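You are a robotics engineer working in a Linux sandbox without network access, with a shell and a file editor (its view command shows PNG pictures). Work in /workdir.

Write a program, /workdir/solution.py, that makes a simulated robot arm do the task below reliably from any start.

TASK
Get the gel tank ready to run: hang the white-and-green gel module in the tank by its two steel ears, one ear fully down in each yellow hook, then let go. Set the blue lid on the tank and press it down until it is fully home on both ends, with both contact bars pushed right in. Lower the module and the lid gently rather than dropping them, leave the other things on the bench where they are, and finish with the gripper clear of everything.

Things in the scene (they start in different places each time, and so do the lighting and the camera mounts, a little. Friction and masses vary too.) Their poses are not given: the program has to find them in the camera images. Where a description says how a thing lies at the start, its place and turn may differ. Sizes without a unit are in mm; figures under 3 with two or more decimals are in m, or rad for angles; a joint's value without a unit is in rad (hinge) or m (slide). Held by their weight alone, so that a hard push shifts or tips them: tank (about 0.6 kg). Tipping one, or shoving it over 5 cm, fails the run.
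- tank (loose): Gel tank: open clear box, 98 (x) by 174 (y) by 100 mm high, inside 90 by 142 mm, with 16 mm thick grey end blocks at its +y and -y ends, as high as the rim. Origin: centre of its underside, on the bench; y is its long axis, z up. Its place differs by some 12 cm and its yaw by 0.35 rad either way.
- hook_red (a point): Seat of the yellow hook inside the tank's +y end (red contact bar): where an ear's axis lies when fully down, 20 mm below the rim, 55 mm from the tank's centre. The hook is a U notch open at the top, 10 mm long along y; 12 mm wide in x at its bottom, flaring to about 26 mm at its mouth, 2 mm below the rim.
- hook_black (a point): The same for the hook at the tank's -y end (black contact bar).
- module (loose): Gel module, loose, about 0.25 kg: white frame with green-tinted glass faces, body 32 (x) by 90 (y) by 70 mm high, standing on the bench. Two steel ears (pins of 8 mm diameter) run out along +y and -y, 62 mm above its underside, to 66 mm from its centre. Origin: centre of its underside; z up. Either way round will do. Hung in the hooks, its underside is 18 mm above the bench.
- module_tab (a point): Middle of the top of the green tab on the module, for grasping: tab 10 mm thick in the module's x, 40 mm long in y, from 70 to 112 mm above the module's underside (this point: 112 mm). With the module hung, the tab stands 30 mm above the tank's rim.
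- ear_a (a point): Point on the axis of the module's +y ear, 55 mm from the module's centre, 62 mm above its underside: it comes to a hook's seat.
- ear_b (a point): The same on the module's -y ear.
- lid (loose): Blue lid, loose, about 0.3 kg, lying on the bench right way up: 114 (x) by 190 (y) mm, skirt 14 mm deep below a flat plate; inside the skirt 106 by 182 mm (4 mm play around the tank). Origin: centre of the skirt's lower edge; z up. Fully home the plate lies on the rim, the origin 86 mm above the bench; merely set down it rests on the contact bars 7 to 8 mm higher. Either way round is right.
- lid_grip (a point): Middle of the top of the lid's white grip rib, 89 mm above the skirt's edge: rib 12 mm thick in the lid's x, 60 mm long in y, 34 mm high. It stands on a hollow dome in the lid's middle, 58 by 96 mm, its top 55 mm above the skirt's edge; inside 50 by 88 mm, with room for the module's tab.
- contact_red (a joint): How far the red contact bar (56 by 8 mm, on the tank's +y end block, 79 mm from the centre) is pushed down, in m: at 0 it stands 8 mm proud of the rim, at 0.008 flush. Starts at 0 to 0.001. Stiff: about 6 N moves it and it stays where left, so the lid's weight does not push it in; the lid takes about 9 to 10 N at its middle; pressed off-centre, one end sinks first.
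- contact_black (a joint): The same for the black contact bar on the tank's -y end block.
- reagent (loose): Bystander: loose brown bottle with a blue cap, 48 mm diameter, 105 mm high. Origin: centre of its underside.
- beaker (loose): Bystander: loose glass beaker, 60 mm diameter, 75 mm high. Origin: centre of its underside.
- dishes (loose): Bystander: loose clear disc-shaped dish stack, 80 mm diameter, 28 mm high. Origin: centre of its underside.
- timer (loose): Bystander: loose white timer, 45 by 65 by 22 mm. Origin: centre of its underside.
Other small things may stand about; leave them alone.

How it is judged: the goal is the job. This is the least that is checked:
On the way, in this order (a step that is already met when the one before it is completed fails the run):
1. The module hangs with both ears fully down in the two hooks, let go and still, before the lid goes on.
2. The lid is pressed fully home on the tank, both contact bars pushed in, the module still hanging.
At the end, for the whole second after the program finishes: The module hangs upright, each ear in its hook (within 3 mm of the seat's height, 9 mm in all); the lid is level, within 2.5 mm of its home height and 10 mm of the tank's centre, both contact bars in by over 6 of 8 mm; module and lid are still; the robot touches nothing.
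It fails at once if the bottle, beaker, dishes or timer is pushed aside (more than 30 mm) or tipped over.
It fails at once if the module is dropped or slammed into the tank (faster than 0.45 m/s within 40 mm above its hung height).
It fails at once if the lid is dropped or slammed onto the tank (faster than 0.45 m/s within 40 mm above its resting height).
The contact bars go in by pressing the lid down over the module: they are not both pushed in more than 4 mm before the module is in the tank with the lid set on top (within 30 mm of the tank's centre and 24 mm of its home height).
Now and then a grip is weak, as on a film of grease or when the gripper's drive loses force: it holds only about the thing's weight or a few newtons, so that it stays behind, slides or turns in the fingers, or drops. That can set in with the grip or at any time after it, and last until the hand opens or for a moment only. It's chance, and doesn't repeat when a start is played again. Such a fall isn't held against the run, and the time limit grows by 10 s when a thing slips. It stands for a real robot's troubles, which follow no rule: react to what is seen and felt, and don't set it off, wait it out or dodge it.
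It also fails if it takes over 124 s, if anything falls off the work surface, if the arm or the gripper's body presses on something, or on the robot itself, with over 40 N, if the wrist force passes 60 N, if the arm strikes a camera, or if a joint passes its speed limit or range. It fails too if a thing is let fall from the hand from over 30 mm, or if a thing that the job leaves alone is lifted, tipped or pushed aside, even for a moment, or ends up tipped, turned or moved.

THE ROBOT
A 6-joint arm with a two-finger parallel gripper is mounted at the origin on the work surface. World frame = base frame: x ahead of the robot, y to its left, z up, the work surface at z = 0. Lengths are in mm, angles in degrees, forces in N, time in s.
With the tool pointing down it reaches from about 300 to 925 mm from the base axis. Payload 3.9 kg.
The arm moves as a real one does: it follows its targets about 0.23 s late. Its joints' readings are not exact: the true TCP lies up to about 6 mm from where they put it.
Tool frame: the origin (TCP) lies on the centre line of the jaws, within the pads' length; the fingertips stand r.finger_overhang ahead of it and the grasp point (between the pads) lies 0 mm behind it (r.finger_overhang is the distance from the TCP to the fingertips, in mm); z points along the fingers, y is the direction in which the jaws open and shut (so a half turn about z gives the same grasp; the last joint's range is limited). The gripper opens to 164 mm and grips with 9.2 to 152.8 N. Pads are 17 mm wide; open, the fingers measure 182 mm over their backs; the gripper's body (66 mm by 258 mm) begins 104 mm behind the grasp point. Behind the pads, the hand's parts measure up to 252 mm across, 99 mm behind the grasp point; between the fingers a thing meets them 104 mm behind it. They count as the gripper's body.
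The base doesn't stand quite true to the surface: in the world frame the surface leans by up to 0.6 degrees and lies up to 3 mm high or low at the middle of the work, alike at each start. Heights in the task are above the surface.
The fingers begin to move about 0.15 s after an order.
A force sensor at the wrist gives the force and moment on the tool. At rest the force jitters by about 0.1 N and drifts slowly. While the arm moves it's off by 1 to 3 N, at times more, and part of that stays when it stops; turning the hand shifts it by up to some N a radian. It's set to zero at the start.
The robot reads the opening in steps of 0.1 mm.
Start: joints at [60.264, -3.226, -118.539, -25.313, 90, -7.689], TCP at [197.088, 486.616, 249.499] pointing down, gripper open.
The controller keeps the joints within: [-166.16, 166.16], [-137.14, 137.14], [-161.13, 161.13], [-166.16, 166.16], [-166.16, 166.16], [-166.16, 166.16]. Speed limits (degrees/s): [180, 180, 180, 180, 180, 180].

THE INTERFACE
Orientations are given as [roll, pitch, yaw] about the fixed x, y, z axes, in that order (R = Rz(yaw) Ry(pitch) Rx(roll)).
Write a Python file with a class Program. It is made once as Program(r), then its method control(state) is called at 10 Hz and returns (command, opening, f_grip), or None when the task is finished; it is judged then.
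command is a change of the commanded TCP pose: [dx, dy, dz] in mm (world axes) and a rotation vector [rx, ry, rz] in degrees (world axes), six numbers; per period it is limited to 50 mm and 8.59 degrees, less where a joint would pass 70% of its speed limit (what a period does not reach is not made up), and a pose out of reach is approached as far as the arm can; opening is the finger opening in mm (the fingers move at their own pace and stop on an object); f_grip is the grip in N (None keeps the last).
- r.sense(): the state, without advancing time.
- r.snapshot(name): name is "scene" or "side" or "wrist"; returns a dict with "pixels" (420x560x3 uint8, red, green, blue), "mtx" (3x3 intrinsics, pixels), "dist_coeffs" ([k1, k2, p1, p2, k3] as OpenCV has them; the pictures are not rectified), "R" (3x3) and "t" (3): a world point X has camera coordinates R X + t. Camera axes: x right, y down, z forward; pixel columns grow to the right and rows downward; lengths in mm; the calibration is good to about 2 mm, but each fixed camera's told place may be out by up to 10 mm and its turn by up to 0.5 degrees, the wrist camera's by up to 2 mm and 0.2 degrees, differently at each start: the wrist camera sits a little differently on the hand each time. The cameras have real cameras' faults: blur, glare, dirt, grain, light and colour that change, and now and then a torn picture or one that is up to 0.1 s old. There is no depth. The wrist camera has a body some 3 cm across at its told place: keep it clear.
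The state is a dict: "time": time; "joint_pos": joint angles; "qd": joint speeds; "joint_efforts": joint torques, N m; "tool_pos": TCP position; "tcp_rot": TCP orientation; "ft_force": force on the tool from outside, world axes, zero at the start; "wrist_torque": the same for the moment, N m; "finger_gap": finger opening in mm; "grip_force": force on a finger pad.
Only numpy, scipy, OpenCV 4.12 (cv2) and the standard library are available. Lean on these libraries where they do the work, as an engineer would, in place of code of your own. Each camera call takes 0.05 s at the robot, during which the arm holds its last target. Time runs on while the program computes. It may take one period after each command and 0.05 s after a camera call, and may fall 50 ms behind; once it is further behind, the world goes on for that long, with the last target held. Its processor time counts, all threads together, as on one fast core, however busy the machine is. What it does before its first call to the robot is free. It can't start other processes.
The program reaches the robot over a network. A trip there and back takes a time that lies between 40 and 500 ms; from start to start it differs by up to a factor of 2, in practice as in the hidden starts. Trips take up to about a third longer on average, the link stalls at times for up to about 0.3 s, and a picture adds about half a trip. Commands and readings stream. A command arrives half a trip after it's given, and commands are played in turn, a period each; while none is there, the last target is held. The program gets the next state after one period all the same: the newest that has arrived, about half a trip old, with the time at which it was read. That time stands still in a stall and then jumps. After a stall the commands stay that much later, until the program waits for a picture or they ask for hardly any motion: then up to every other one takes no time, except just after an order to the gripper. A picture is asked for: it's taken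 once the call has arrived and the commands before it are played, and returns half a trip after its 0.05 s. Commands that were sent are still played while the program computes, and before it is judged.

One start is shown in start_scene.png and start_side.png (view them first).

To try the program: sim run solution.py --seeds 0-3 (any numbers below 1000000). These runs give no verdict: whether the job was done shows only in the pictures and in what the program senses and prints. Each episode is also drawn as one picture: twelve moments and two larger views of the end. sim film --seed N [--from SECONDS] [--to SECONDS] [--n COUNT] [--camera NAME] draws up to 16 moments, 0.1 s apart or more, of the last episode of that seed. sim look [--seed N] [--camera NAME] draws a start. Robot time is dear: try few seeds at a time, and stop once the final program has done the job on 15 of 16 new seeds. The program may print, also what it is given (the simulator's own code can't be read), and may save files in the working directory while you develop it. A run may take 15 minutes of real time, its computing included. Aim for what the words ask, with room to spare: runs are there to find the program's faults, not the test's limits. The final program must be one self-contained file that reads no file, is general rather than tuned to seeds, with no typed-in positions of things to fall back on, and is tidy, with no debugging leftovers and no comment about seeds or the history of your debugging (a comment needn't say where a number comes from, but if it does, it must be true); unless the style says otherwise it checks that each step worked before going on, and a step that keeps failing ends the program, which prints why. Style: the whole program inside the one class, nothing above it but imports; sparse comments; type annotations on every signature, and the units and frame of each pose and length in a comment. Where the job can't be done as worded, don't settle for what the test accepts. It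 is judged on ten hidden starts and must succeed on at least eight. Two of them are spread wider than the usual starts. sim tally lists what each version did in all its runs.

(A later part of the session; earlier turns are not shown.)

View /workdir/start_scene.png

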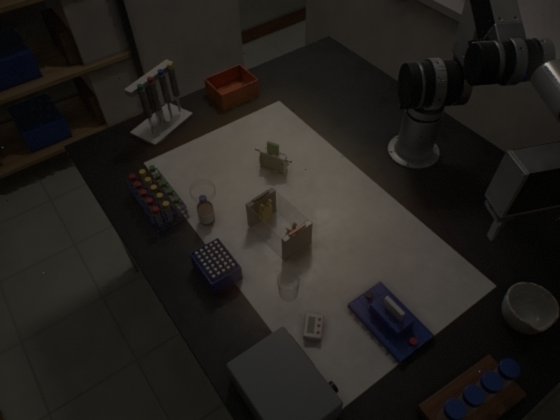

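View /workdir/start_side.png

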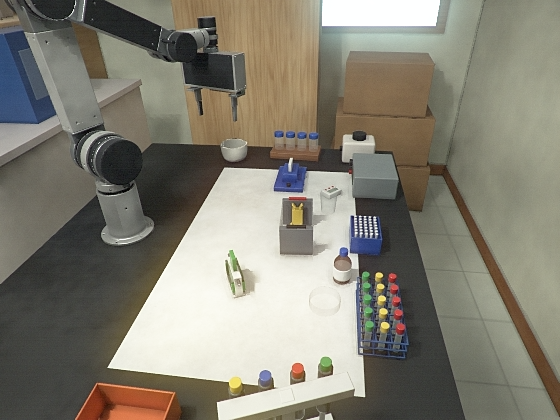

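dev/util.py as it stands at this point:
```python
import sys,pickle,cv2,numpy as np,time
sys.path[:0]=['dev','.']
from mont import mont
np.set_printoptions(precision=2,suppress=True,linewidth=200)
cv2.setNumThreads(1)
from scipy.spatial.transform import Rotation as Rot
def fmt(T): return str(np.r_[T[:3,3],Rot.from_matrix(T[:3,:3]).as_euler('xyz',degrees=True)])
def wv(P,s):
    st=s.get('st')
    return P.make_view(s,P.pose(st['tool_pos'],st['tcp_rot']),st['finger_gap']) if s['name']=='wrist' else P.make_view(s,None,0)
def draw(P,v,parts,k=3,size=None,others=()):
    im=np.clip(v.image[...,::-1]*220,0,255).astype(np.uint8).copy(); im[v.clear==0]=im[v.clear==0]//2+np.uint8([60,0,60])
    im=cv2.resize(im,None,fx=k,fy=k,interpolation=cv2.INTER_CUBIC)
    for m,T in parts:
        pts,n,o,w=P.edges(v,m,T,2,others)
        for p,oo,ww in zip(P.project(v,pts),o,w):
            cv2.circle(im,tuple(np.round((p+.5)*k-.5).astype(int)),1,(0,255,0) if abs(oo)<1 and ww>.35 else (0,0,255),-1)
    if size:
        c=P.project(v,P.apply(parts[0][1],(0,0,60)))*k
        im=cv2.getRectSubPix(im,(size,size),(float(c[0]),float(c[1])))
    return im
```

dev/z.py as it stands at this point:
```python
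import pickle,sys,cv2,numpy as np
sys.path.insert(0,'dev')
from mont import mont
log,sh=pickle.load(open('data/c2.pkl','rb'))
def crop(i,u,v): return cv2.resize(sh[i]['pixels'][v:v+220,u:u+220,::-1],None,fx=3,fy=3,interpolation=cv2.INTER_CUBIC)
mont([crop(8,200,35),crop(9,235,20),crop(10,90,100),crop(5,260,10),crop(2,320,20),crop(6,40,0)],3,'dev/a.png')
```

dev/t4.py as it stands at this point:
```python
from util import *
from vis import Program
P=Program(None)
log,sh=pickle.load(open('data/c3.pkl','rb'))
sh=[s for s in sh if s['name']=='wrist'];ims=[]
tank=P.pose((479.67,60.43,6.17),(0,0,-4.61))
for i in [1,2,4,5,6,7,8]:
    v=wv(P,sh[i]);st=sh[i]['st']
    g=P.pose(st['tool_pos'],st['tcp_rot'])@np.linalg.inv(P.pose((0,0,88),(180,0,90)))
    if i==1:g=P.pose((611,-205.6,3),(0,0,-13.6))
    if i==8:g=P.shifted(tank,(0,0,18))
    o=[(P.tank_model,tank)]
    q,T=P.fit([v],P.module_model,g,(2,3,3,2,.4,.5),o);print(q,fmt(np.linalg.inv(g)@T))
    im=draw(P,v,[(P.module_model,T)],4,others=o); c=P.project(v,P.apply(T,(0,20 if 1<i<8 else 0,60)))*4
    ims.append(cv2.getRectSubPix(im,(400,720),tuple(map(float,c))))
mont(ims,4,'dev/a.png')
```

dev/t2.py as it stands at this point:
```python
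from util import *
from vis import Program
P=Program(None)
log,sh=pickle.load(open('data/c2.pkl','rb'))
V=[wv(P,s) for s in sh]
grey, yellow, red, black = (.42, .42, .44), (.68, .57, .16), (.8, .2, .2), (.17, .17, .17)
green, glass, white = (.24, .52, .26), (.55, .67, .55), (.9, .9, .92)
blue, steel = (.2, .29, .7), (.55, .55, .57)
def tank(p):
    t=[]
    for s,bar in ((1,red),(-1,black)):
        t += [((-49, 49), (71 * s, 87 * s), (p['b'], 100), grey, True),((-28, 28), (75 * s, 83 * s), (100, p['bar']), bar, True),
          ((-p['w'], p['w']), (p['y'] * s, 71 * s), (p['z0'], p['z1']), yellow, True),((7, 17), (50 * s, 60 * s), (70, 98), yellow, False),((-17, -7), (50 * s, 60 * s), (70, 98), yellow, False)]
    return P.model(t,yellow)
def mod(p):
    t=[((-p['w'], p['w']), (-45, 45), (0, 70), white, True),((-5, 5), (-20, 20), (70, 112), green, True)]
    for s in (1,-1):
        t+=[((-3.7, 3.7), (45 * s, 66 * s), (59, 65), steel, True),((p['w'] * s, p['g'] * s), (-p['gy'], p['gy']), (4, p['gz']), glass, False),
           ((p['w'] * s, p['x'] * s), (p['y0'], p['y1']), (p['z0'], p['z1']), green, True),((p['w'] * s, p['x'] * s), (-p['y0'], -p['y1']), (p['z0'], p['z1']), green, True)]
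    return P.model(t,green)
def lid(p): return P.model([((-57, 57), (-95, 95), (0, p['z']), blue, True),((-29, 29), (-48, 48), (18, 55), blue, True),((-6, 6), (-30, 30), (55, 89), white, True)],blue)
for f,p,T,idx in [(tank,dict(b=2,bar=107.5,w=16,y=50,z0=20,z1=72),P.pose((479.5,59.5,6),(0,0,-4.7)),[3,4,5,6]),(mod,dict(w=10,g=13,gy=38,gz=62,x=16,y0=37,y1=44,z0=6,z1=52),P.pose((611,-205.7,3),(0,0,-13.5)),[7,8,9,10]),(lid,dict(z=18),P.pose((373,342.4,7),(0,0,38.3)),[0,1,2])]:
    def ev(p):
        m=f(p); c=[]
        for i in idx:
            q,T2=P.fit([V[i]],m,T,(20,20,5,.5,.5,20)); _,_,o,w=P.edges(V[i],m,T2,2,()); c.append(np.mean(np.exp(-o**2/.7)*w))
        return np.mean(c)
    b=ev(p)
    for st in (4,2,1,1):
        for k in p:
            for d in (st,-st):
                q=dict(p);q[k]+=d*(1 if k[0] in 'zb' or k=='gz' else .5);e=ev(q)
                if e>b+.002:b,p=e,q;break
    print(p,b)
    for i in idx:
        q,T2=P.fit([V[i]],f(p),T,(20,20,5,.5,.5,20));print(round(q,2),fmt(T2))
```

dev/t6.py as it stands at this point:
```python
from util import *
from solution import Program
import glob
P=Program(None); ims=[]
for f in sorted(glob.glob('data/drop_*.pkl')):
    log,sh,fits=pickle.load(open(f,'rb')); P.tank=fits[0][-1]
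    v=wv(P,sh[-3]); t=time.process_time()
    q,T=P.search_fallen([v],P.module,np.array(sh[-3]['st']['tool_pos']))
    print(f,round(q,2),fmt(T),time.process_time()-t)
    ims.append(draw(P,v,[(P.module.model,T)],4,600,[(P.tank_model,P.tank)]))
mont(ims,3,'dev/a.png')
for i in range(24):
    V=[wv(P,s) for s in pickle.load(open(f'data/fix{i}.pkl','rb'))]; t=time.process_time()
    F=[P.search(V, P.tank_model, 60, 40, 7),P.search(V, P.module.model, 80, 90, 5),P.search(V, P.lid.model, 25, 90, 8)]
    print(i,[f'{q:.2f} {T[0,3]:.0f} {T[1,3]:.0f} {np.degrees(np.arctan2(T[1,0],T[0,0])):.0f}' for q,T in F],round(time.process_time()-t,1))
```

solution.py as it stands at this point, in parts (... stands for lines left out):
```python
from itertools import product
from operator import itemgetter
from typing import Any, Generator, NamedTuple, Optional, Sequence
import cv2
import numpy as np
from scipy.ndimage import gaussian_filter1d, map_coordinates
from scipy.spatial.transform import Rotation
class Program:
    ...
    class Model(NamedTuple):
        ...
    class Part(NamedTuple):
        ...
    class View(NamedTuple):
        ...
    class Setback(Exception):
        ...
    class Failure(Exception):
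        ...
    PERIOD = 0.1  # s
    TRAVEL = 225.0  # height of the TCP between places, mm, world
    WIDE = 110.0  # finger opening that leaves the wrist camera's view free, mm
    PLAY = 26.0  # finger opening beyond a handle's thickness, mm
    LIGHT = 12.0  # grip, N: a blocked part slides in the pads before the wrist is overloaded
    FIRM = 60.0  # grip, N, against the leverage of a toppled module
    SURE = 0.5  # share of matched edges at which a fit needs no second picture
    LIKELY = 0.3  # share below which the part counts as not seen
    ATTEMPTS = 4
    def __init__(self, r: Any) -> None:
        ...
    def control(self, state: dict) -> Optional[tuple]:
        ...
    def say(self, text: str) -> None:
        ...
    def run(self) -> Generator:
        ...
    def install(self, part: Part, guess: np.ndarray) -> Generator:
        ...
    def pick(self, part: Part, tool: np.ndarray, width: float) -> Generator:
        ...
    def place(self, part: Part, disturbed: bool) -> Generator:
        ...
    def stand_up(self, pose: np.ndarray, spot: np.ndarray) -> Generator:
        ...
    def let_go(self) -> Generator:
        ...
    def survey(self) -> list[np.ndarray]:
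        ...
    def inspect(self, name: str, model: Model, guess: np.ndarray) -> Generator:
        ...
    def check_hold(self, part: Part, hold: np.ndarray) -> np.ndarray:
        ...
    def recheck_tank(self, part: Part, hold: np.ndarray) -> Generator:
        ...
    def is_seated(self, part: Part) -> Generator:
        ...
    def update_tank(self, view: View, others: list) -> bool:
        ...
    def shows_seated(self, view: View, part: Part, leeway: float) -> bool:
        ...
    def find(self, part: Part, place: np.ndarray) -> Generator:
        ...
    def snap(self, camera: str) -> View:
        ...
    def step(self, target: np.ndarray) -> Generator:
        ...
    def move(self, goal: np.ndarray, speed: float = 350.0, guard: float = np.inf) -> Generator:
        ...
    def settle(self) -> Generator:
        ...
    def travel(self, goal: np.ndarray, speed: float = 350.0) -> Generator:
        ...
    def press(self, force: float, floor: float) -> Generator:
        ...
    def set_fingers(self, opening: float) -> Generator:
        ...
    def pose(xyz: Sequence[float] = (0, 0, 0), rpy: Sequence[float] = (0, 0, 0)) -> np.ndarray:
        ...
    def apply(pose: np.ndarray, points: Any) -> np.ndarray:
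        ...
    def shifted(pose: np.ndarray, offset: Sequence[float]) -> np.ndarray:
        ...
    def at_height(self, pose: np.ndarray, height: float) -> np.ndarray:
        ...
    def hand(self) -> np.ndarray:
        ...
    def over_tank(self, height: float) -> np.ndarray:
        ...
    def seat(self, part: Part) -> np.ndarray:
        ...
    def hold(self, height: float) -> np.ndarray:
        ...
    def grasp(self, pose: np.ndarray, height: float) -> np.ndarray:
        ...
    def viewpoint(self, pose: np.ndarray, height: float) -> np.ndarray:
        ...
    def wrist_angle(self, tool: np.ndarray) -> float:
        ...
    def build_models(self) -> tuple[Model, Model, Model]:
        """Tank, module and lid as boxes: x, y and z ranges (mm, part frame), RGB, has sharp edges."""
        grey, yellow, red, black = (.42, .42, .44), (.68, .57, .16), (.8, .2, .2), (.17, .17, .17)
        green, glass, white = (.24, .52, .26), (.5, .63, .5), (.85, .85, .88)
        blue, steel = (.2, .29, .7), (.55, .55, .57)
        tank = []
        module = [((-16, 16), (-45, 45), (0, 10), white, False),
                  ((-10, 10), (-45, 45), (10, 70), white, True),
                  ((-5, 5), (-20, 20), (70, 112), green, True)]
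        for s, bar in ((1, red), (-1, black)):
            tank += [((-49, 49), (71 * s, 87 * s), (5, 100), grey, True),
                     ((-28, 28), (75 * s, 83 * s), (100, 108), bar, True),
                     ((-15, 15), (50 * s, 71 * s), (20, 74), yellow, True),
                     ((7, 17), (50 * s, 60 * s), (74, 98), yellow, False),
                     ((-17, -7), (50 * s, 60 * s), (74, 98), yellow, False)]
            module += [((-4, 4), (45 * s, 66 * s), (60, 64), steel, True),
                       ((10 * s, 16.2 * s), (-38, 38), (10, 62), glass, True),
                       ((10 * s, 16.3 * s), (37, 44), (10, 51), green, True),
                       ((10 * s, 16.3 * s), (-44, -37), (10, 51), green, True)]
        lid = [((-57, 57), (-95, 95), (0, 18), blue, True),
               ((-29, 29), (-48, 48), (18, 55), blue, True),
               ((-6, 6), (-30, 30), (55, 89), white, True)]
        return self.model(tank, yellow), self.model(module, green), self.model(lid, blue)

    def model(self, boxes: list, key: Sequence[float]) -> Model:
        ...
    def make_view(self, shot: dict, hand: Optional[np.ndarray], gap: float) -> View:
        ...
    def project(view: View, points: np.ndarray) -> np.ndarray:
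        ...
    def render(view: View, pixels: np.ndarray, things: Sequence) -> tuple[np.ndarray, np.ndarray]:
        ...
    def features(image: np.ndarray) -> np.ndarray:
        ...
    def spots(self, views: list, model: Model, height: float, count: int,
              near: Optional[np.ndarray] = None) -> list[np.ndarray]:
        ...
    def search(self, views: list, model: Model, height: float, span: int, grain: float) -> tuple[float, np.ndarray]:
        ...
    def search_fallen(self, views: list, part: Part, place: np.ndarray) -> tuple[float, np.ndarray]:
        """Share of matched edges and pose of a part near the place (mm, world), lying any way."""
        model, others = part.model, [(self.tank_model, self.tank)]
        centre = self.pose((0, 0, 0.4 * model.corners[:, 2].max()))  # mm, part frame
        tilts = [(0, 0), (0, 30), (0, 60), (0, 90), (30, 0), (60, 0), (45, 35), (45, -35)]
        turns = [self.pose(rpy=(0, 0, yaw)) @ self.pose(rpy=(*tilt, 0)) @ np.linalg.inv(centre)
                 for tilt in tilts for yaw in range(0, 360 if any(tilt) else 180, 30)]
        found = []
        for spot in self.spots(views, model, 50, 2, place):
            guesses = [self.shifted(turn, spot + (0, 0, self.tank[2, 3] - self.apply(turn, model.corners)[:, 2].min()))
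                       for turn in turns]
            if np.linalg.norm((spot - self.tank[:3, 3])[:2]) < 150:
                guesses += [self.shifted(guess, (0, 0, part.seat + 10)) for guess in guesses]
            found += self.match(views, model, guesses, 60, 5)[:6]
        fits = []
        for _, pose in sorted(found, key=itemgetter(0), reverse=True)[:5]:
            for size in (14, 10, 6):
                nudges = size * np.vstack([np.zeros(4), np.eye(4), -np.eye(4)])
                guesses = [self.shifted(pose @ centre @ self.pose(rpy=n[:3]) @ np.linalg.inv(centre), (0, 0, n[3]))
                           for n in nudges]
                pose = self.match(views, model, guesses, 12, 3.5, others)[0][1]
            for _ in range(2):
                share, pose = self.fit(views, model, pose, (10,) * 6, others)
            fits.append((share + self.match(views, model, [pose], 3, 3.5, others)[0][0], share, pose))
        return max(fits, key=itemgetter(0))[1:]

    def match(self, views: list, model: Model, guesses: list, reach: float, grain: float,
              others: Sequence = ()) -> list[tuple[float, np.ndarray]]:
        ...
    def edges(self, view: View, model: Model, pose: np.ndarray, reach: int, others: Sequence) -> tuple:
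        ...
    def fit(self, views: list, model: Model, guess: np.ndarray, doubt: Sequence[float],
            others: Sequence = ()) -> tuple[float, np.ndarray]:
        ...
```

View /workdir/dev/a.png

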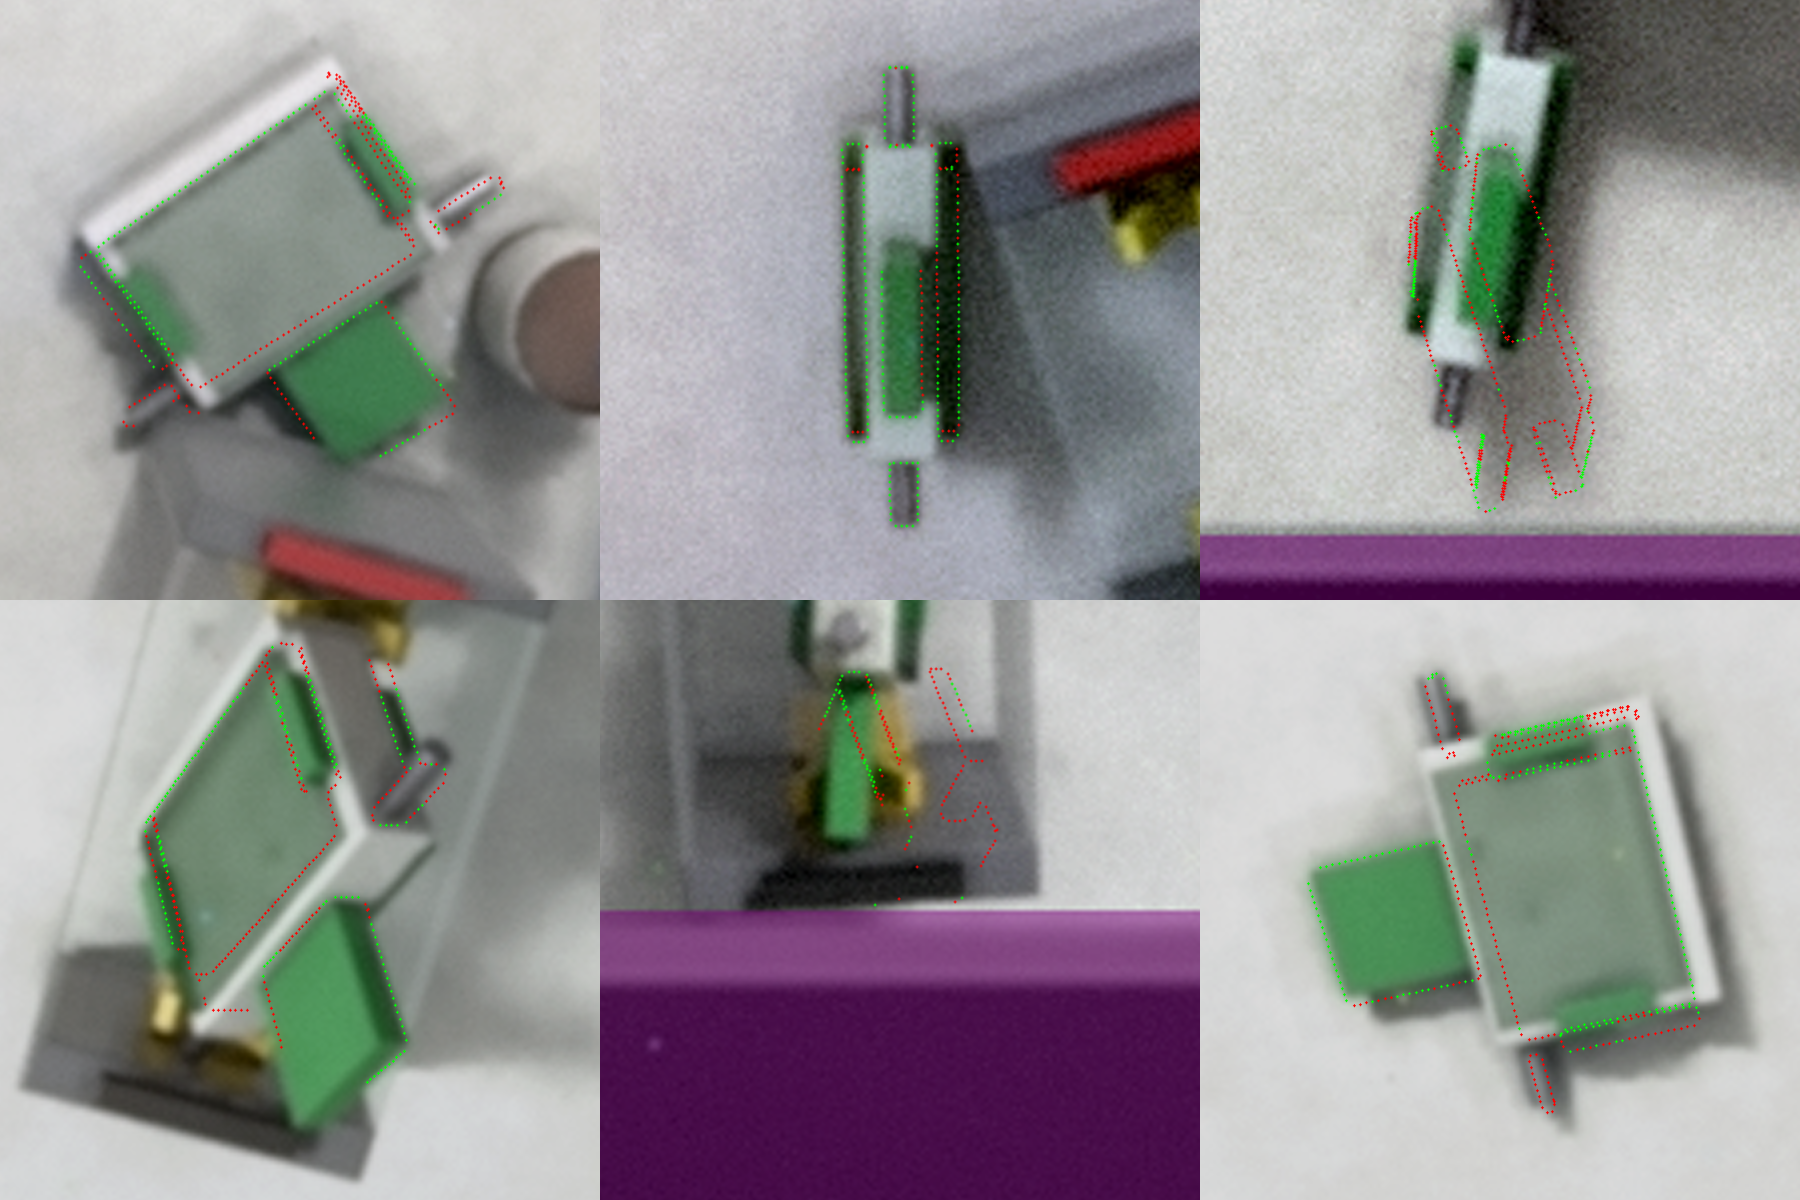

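```bash
cd /workdir; cat > dev/t7.py <<'E'
from util import *
from solution import Program
P=Program(None)
log,sh=pickle.load(open('data/c2.pkl','rb'))
T0=P.pose((611,-205.7,3.5),(0,0,-13.5))
tight=(3,3,3,1,.4,1)
D=[(wv(P,sh[i]),T0,(),tight) for i in (8,9,10)]
for k in (335273,):
    log,sh,fits=pickle.load(open(f'data/drop_{k}.pkl','rb')); D.append((wv(P,sh[-3]),P.pose((529.5,78.5,5),(0,0,.6)),(),tight))
for k in (888800,212918,677079,511123,580451):
    log,sh,fits=pickle.load(open(f'data/drop_{k}.pkl','rb')); f=fits[1]; D.append((wv(P,sh[f[0]]),f[-1],(),tight))
log,sh=pickle.load(open('data/c3.pkl','rb'))
sh=[s for s in sh if s['name']=='wrist']
for i in [2,4]:
    st=sh[i]['st'];D.append((wv(P,sh[i]),P.pose(st['tool_pos'],st['tcp_rot'])@np.linalg.inv(P.pose((0,0,88),(180,0,90))),(),tight))
green,white,steel,glass=(.24,.52,.26),(.85,.85,.88),(.55,.55,.57),(.5,.63,.5)
def mod(p):
    t=[((-16, 16), (-45, 45), (0, p['zf']), white, False),((-10,10), (-45, 45), (p['zf'], 70), white, True),((-5, 5), (-20, 20), (70, 112), green, True)]
    for s in (1,-1):
        t+=[((-4,4), (45 * s, 66 * s), (60, 64), steel, True),((10 * s, p['g'] * s), (-p['gy'], p['gy']), (p['zf'], p['zg']), glass, True),
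           ((10 * s, p['x'] * s), (p['y0'], p['y1']), (p['z0'], p['z1']), green, True),((10* s, p['x'] * s), (-p['y0'], -p['y1']), (p['z0'], p['z1']), green, True)]
    return P.model(t,green)
p=dict(zf=8,g=15,gy=40,zg=66,x=16.5,y0=36,y1=44,z0=20,z1=52)
for k,T in [(888800,P.pose((472,278,42),(-100.8,79.25,91.5))),(212918,P.pose((588.4,201.9,41),(78,76,25))),(580451,P.pose((546.5,-46.7,66.7),(46.9,26.6,-6.6)))]:
    log,sh,fits=pickle.load(open(f'data/drop_{k}.pkl','rb')); v=wv(P,sh[-3]); d=(5,5,5,5,5,5)
    if k!=580451:
        z=T[:3,2]; T=P.pose((T[0,3],T[1,3],22),(0,90,np.degrees(np.arctan2(z[1],z[0])))); d=(1,5,5,5,1,1)
        T=P.match([v],mod(p),[T],15,1.5)[0][1]
    for _ in range(3): T=P.fit([v],mod(p),T,d)[1]
    D+=[(v,T,(),d)]*(1 if k==580451 else 2)
def ev(p,pr=False):
    m=mod(p); c=[]; ims=[]
    for v,T,oo,d in D:
        q,T2=P.fit([v],m,T,d,oo); _,_,o,w=P.edges(v,m,T2,2,oo); c.append(np.mean(np.exp(-o**2/.7)*w))
        if pr: print(round(q,2),fmt(T2),fmt(np.linalg.inv(T)@T2)); ims.append(draw(P,v,[(m,T2)],3,460))
    if pr: mont(ims,4,'dev/a.png')
    return np.mean(c)
b=ev(p)
for st in (3,2,1,1):
    for k in p:
        for d in (st,-st):
            q=dict(p);q[k]+=d*(.7 if k[0]=='z' else .4);e=ev(q)
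            if e>b+.001:b,p=e,q;break
print(p,b); ev(p,True)
E
python3 dev/t7.py
```

View /workdir/dev/a.png

```text
{'zf': 7.300000000000001, 'g': 16.599999999999998, 'gy': 40, 'zg': 66, 'x': 16.5, 'y0': 38.0, 'y1': 44, 'z0': 19.299999999999997, 'z1': 49.9} 0.5729009748925872
0.8 [ 611.28 -205.68    3.78    0.2     0.16  -13.5 ] [ 0.27  0.09  0.28  0.2   0.16 -0.  ]
0.79 [ 611.11 -205.42    2.85    0.52    0.12  -13.6 ] [ 0.04  0.3  -0.65  0.52  0.12 -0.1 ]
0.52 [ 609.66 -205.66    3.89    0.13    0.16  -13.4 ] [-1.31 -0.28  0.39  0.13  0.16  0.1 ]
0.82 [529.98  78.19   4.79  -0.05   0.06   0.53] [ 0.47 -0.32 -0.21 -0.05  0.06 -0.07]
0.87 [492.8  293.33   7.36   0.55  -0.08  12.27] [-0.23  0.36 -0.4   0.33  0.05 -0.04]
0.87 [465.3  408.84   7.2    0.52  -0.25 -22.11] [ 0.07  0.39 -0.51  0.35 -0.15 -0.06]
0.67 [552.52 228.54   5.98   0.46   0.03 -16.1 ] [-0.14  0.24  0.54  0.24  0.03 -0.08]
0.86 [ 410.26 -241.35    2.46    0.27   -0.07  -28.77] [ 0.07  0.18 -1.22  0.17 -0.06 -0.01]
0.69 [509.07 249.93   6.22   0.33   0.2  -17.35] [-0.27  0.17 -0.58  0.29  0.11  0.  ]
0.75 [ 610.92 -205.27    5.31    0.37    0.33  -13.65] [-0.54 -0.23  1.74  0.3   0.34  0.03]
0.75 [ 612.03 -205.8   133.46    0.26   -0.43  -13.75] [ 0.73 -0.54 -0.02  0.18 -0.43 -0.08]
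0.6 [ 467.63  279.18   22.64   21.37   89.47 -145.53] [ 0.05 -0.39  0.23 -0.31  0.23 -0.11]
0.6 [ 467.63  279.18   22.64   21.37   89.47 -145.53] [ 0.05 -0.39  0.23 -0.31  0.23 -0.11]
0.45 [594.73 198.88  22.41  -3.28  86.78 -58.59] [-0.13 -0.28  0.54 -0.15 -0.4   0.06]
0.45 [594.73 198.88  22.41  -3.28  86.78 -58.59] [-0.13 -0.28  0.54 -0.15 -0.4   0.06]
0.66 [545.62 -51.83  75.38  38.15  25.54 -11.89] [ 3.34 -3.5  -1.35 -0.94 -1.32 -0.29]
```

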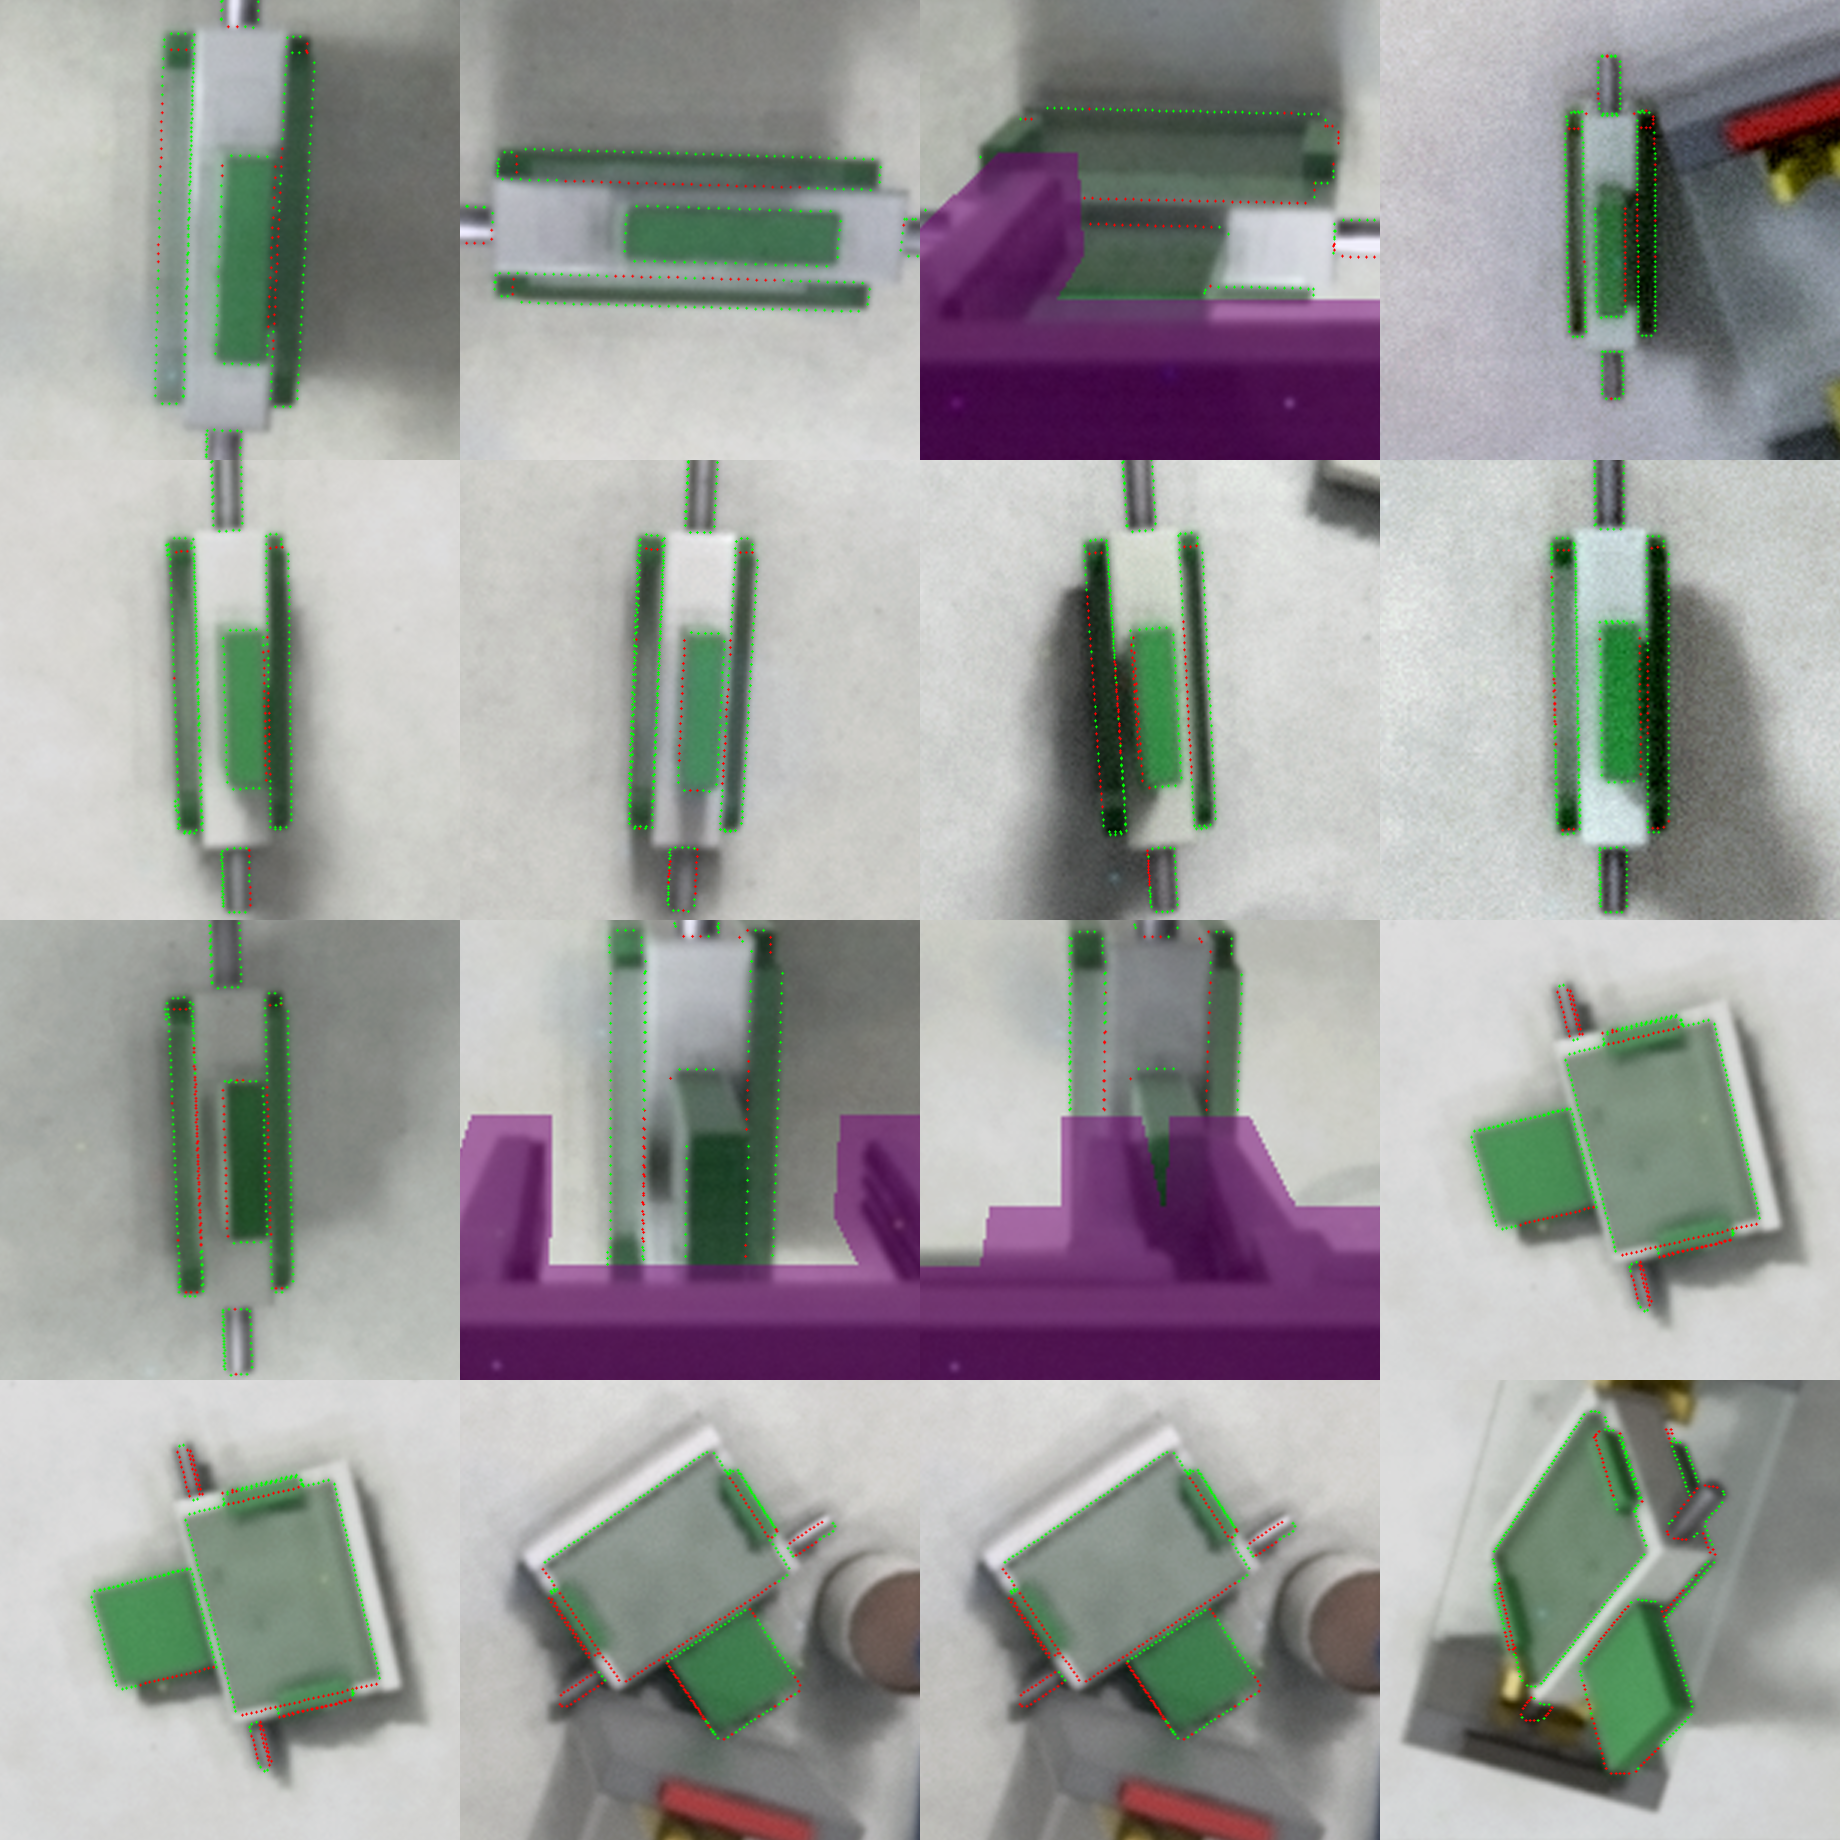

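```bash
cd /workdir; python3 - <<'E'
s=open('solution.py').read()
for a,b in [("(0, 10), white","(0, 8), white"),("(10, 70)","(8, 70)"),("(60, 64), steel","(59, 65), steel"),("16.2 * s), (-38, 38), (10, 62)","16.3 * s), (-40, 40), (8, 66)"),("16.3 * s), (37, 44), (10, 51)","16.5 * s), (37, 44), (20, 50)"),("16.3 * s), (-44, -37), (10, 51)","16.5 * s), (-44, -37), (20, 50)"),
("""(30, 0), (60, 0), (45, 35), (45, -35)]""","(25, 0), (50, 0), (75, 0), (45, 30), (45, -30)]"),
("range(0, 360 if any(tilt) else 180, 30)]","range(0, 360 if any(tilt) else 180, 30 if tilt[1] else 15)]"),
("self.match(views, model, guesses, 60, 5)[:6]","self.match(views, model, guesses, 60, np.ptp(model.corners[:, 1]) / 30)[:6]"),
("reverse=True)[:5]","reverse=True)[:6]")]:
    assert a in s,a; s=s.replace(a,b)
open('solution.py','w').write(s)
E
sed -i 's/^for i in range(24)/for i in range(0)/' dev/t6.py; python3 dev/t6.py
```

View /workdir/dev/a.png

```text
data/drop_212918.pkl 0.5 [576.15 206.37  94.   154.74  76.77 103.14] 4.903583621
data/drop_335273.pkl 0.72 [516.51  87.13  21.52   6.11  11.68   1.77] 4.615373190999999
data/drop_511123.pkl 0.4 [ 484.9  -118.4    29.66   32.67    6.52  173.  ] 3.840649266
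data/drop_580451.pkl 0.36 [ 539.81 -116.21  -19.28   23.75  -14.85   59.03] 5.082256228
data/drop_677079.pkl 0.51 [565.19  38.46  50.19  55.77  -4.61  -3.4 ] 4.557972606
data/drop_888800.pkl 0.69 [ 469.48  279.6    34.16 -140.01   86.97   53.12] 3.0031354519999987
```

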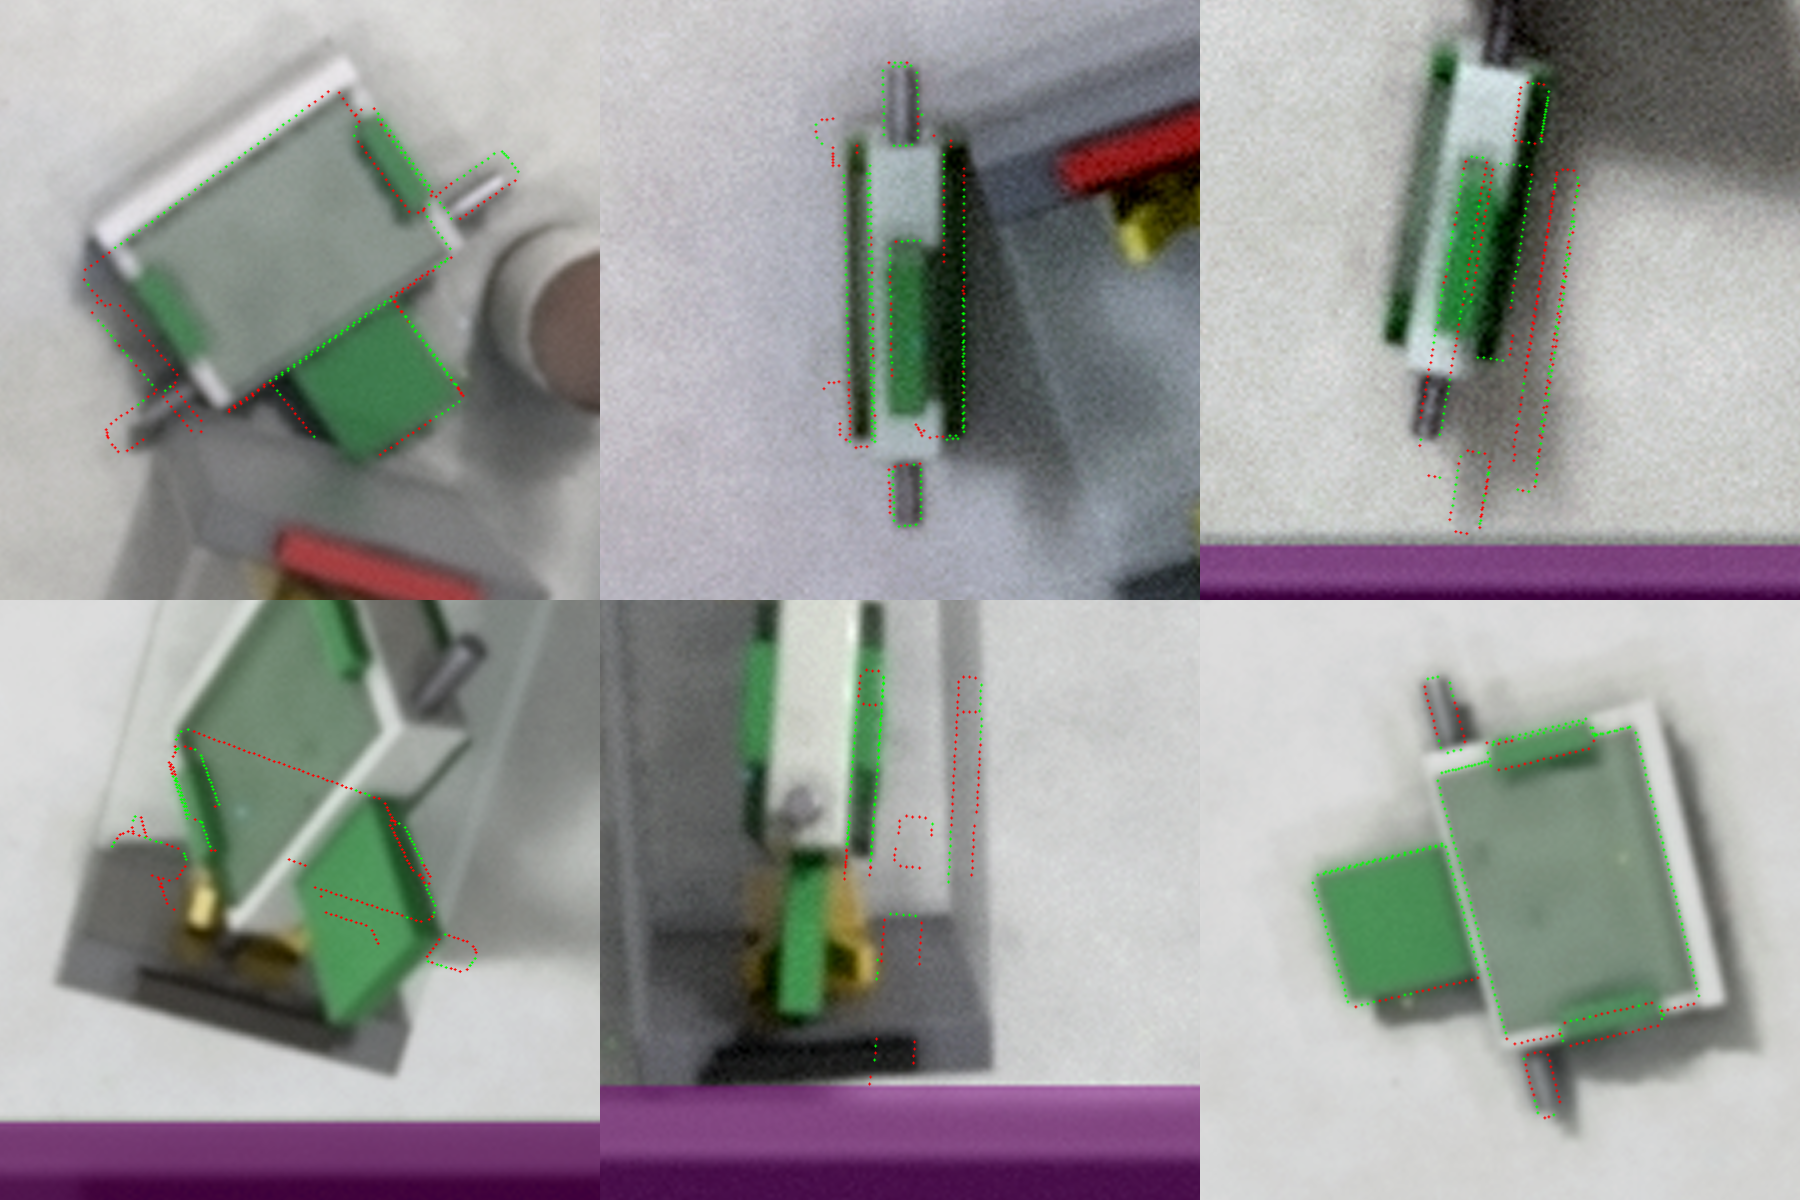

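```bash
cd /workdir; rm data/drop_*; cat > dev/inj1.py <<'E'
class _Inj(_Log):
    def run(s):
        s.k=None
        try: yield from super().run()
        except StopAsyncIteration: pass
        s.held=None; s.opening=110
        at=s.state['tool_pos']
        yield from s.move(s.at_height(s.target,310))
        for side in (-90,90):
            yield from s.travel(s.grasp(s.pose((at[0],at[1],0)),310)@s.pose((-20,side,0)))
            s.snap('wrist')
        s.snap('scene'); s.snap('side')
    def install(s,part,guess):
        if s.k is None: s.k=int(s.r.shots[0]['pixels'].astype(np.int64).sum()%100000)
        s.lidcase=s.k in (70232,89381,87201)
        yield from super().install(part,guess)
    def step(s,t):
        yield from super().step(t)
        if s.held and t[2,3]>215 and (s.held is s.lid)==s.lidcase:
            d=np.linalg.norm(t[:2,3]-s.tank[:2,3])
            if d<{88800:500,12918:230,77079:60,80451:20,11123:170,70232:130,89381:50,87201:10}[s.k]:
                s.opening=s.held.handle+1.5; s.held=None
                for i in range(5):
                    yield from _Log.step(s,s.shifted(s.target,np.r_[(s.tank[:2,3]-s.target[:2,3])*.04,0]))
                raise StopAsyncIteration
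VERB=False
Program=_Inj
E
python3 dev/mk.py dev/inj1.py; sim run dev/run.py --seeds 0,2,3,4,5,6,7,8
python3 - <<'E'
import sys,glob,os; sys.path.insert(0,'dev')
from util import *
ims=[]
for f in sorted(glob.glob('data/r_*.pkl'),key=os.path.getmtime)[-8:]:
    log,sh,fits=pickle.load(open(f,'rb')); print(f); pickle.dump((log,sh,fits),open(f.replace('r_','drop_'),'wb'))
    ims+=[s['pixels'][:300,:,::-1] for s in sh[-4:-1:2]]
mont(ims,4,'dev/a.png')
E
```

View /workdir/dev/a.png

```text
seed 0: ran (23.31 s, 1.57 s of it while the program computed)
  peaks (forces smoothed over 0.04 s; joint_speed as a share of its limit): {'wrist_N': 3.6, 'joint_speed': 0.29}
  printed:
      id 888800
seed 2: ran (28.1 s, 1.75 s of it while the program computed)
  peaks (forces smoothed over 0.04 s; joint_speed as a share of its limit): {'wrist_N': 4.19, 'joint_speed': 0.25}
  printed:
      id 212918
seed 3: ran (26.32 s, 1.72 s of it while the program computed)
  peaks (forces smoothed over 0.04 s; joint_speed as a share of its limit): {'wrist_N': 3.0, 'joint_speed': 0.31}
  printed:
      id 677079
seed 4: ran (26.9 s, 1.59 s of it while the program computed)
  peaks (forces smoothed over 0.04 s; joint_speed as a share of its limit): {'wrist_N': 3.93, 'joint_speed': 0.28}
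  printed:
      id 580451
seed 5: ran (28.47 s, 1.57 s of it while the program computed)
  peaks (forces smoothed over 0.04 s; joint_speed as a share of its limit): {'wrist_N': 2.99, 'joint_speed': 0.28}
  printed:
      id 511123
seed 6: ran (51.53 s, 1.52 s of it while the program computed)
  peaks (forces smoothed over 0.04 s; joint_speed as a share of its limit): {'wrist_N': 20.37, 'joint_speed': 0.3}
  printed:
      id 970232
seed 7: ran (68.5 s, 4.43 s of it while the program computed)
  peaks (forces smoothed over 0.04 s; joint_speed as a share of its limit): {'wrist_N': 13.33, 'joint_speed': 0.28}
  printed:
      low grip force 40.4 0.0
    40 s: the lid slipped out of the fingers
      id 789381
seed 8: ran (50.62 s, 1.3 s of it while the program computed)
  peaks (forces smoothed over 0.04 s; joint_speed as a share of its limit): {'wrist_N': 16.13, 'joint_speed': 0.3}
  printed:
      id 587201
seed 0 drawn, picture: /workdir/pics/film_45_0.png
seed 2 drawn, picture: /workdir/pics/film_45_2.png
seed 3 drawn, picture: /workdir/pics/film_45_3.png
seed 4 drawn, picture: /workdir/pics/film_45_4.png
seed 5 drawn, picture: /workdir/pics/film_45_5.png
seed 6 drawn, picture: /workdir/pics/film_45_6.png
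seed 7 drawn, picture: /workdir/pics/film_45_7.png
seed 8 drawn, picture: /workdir/pics/film_45_8.png
8 run
data/r_888800.pkl
data/r_212918.pkl
data/r_677079.pkl
data/r_580451.pkl
data/r_511123.pkl
data/r_970232.pkl
data/r_587201.pkl
data/r_789381.pkl
```

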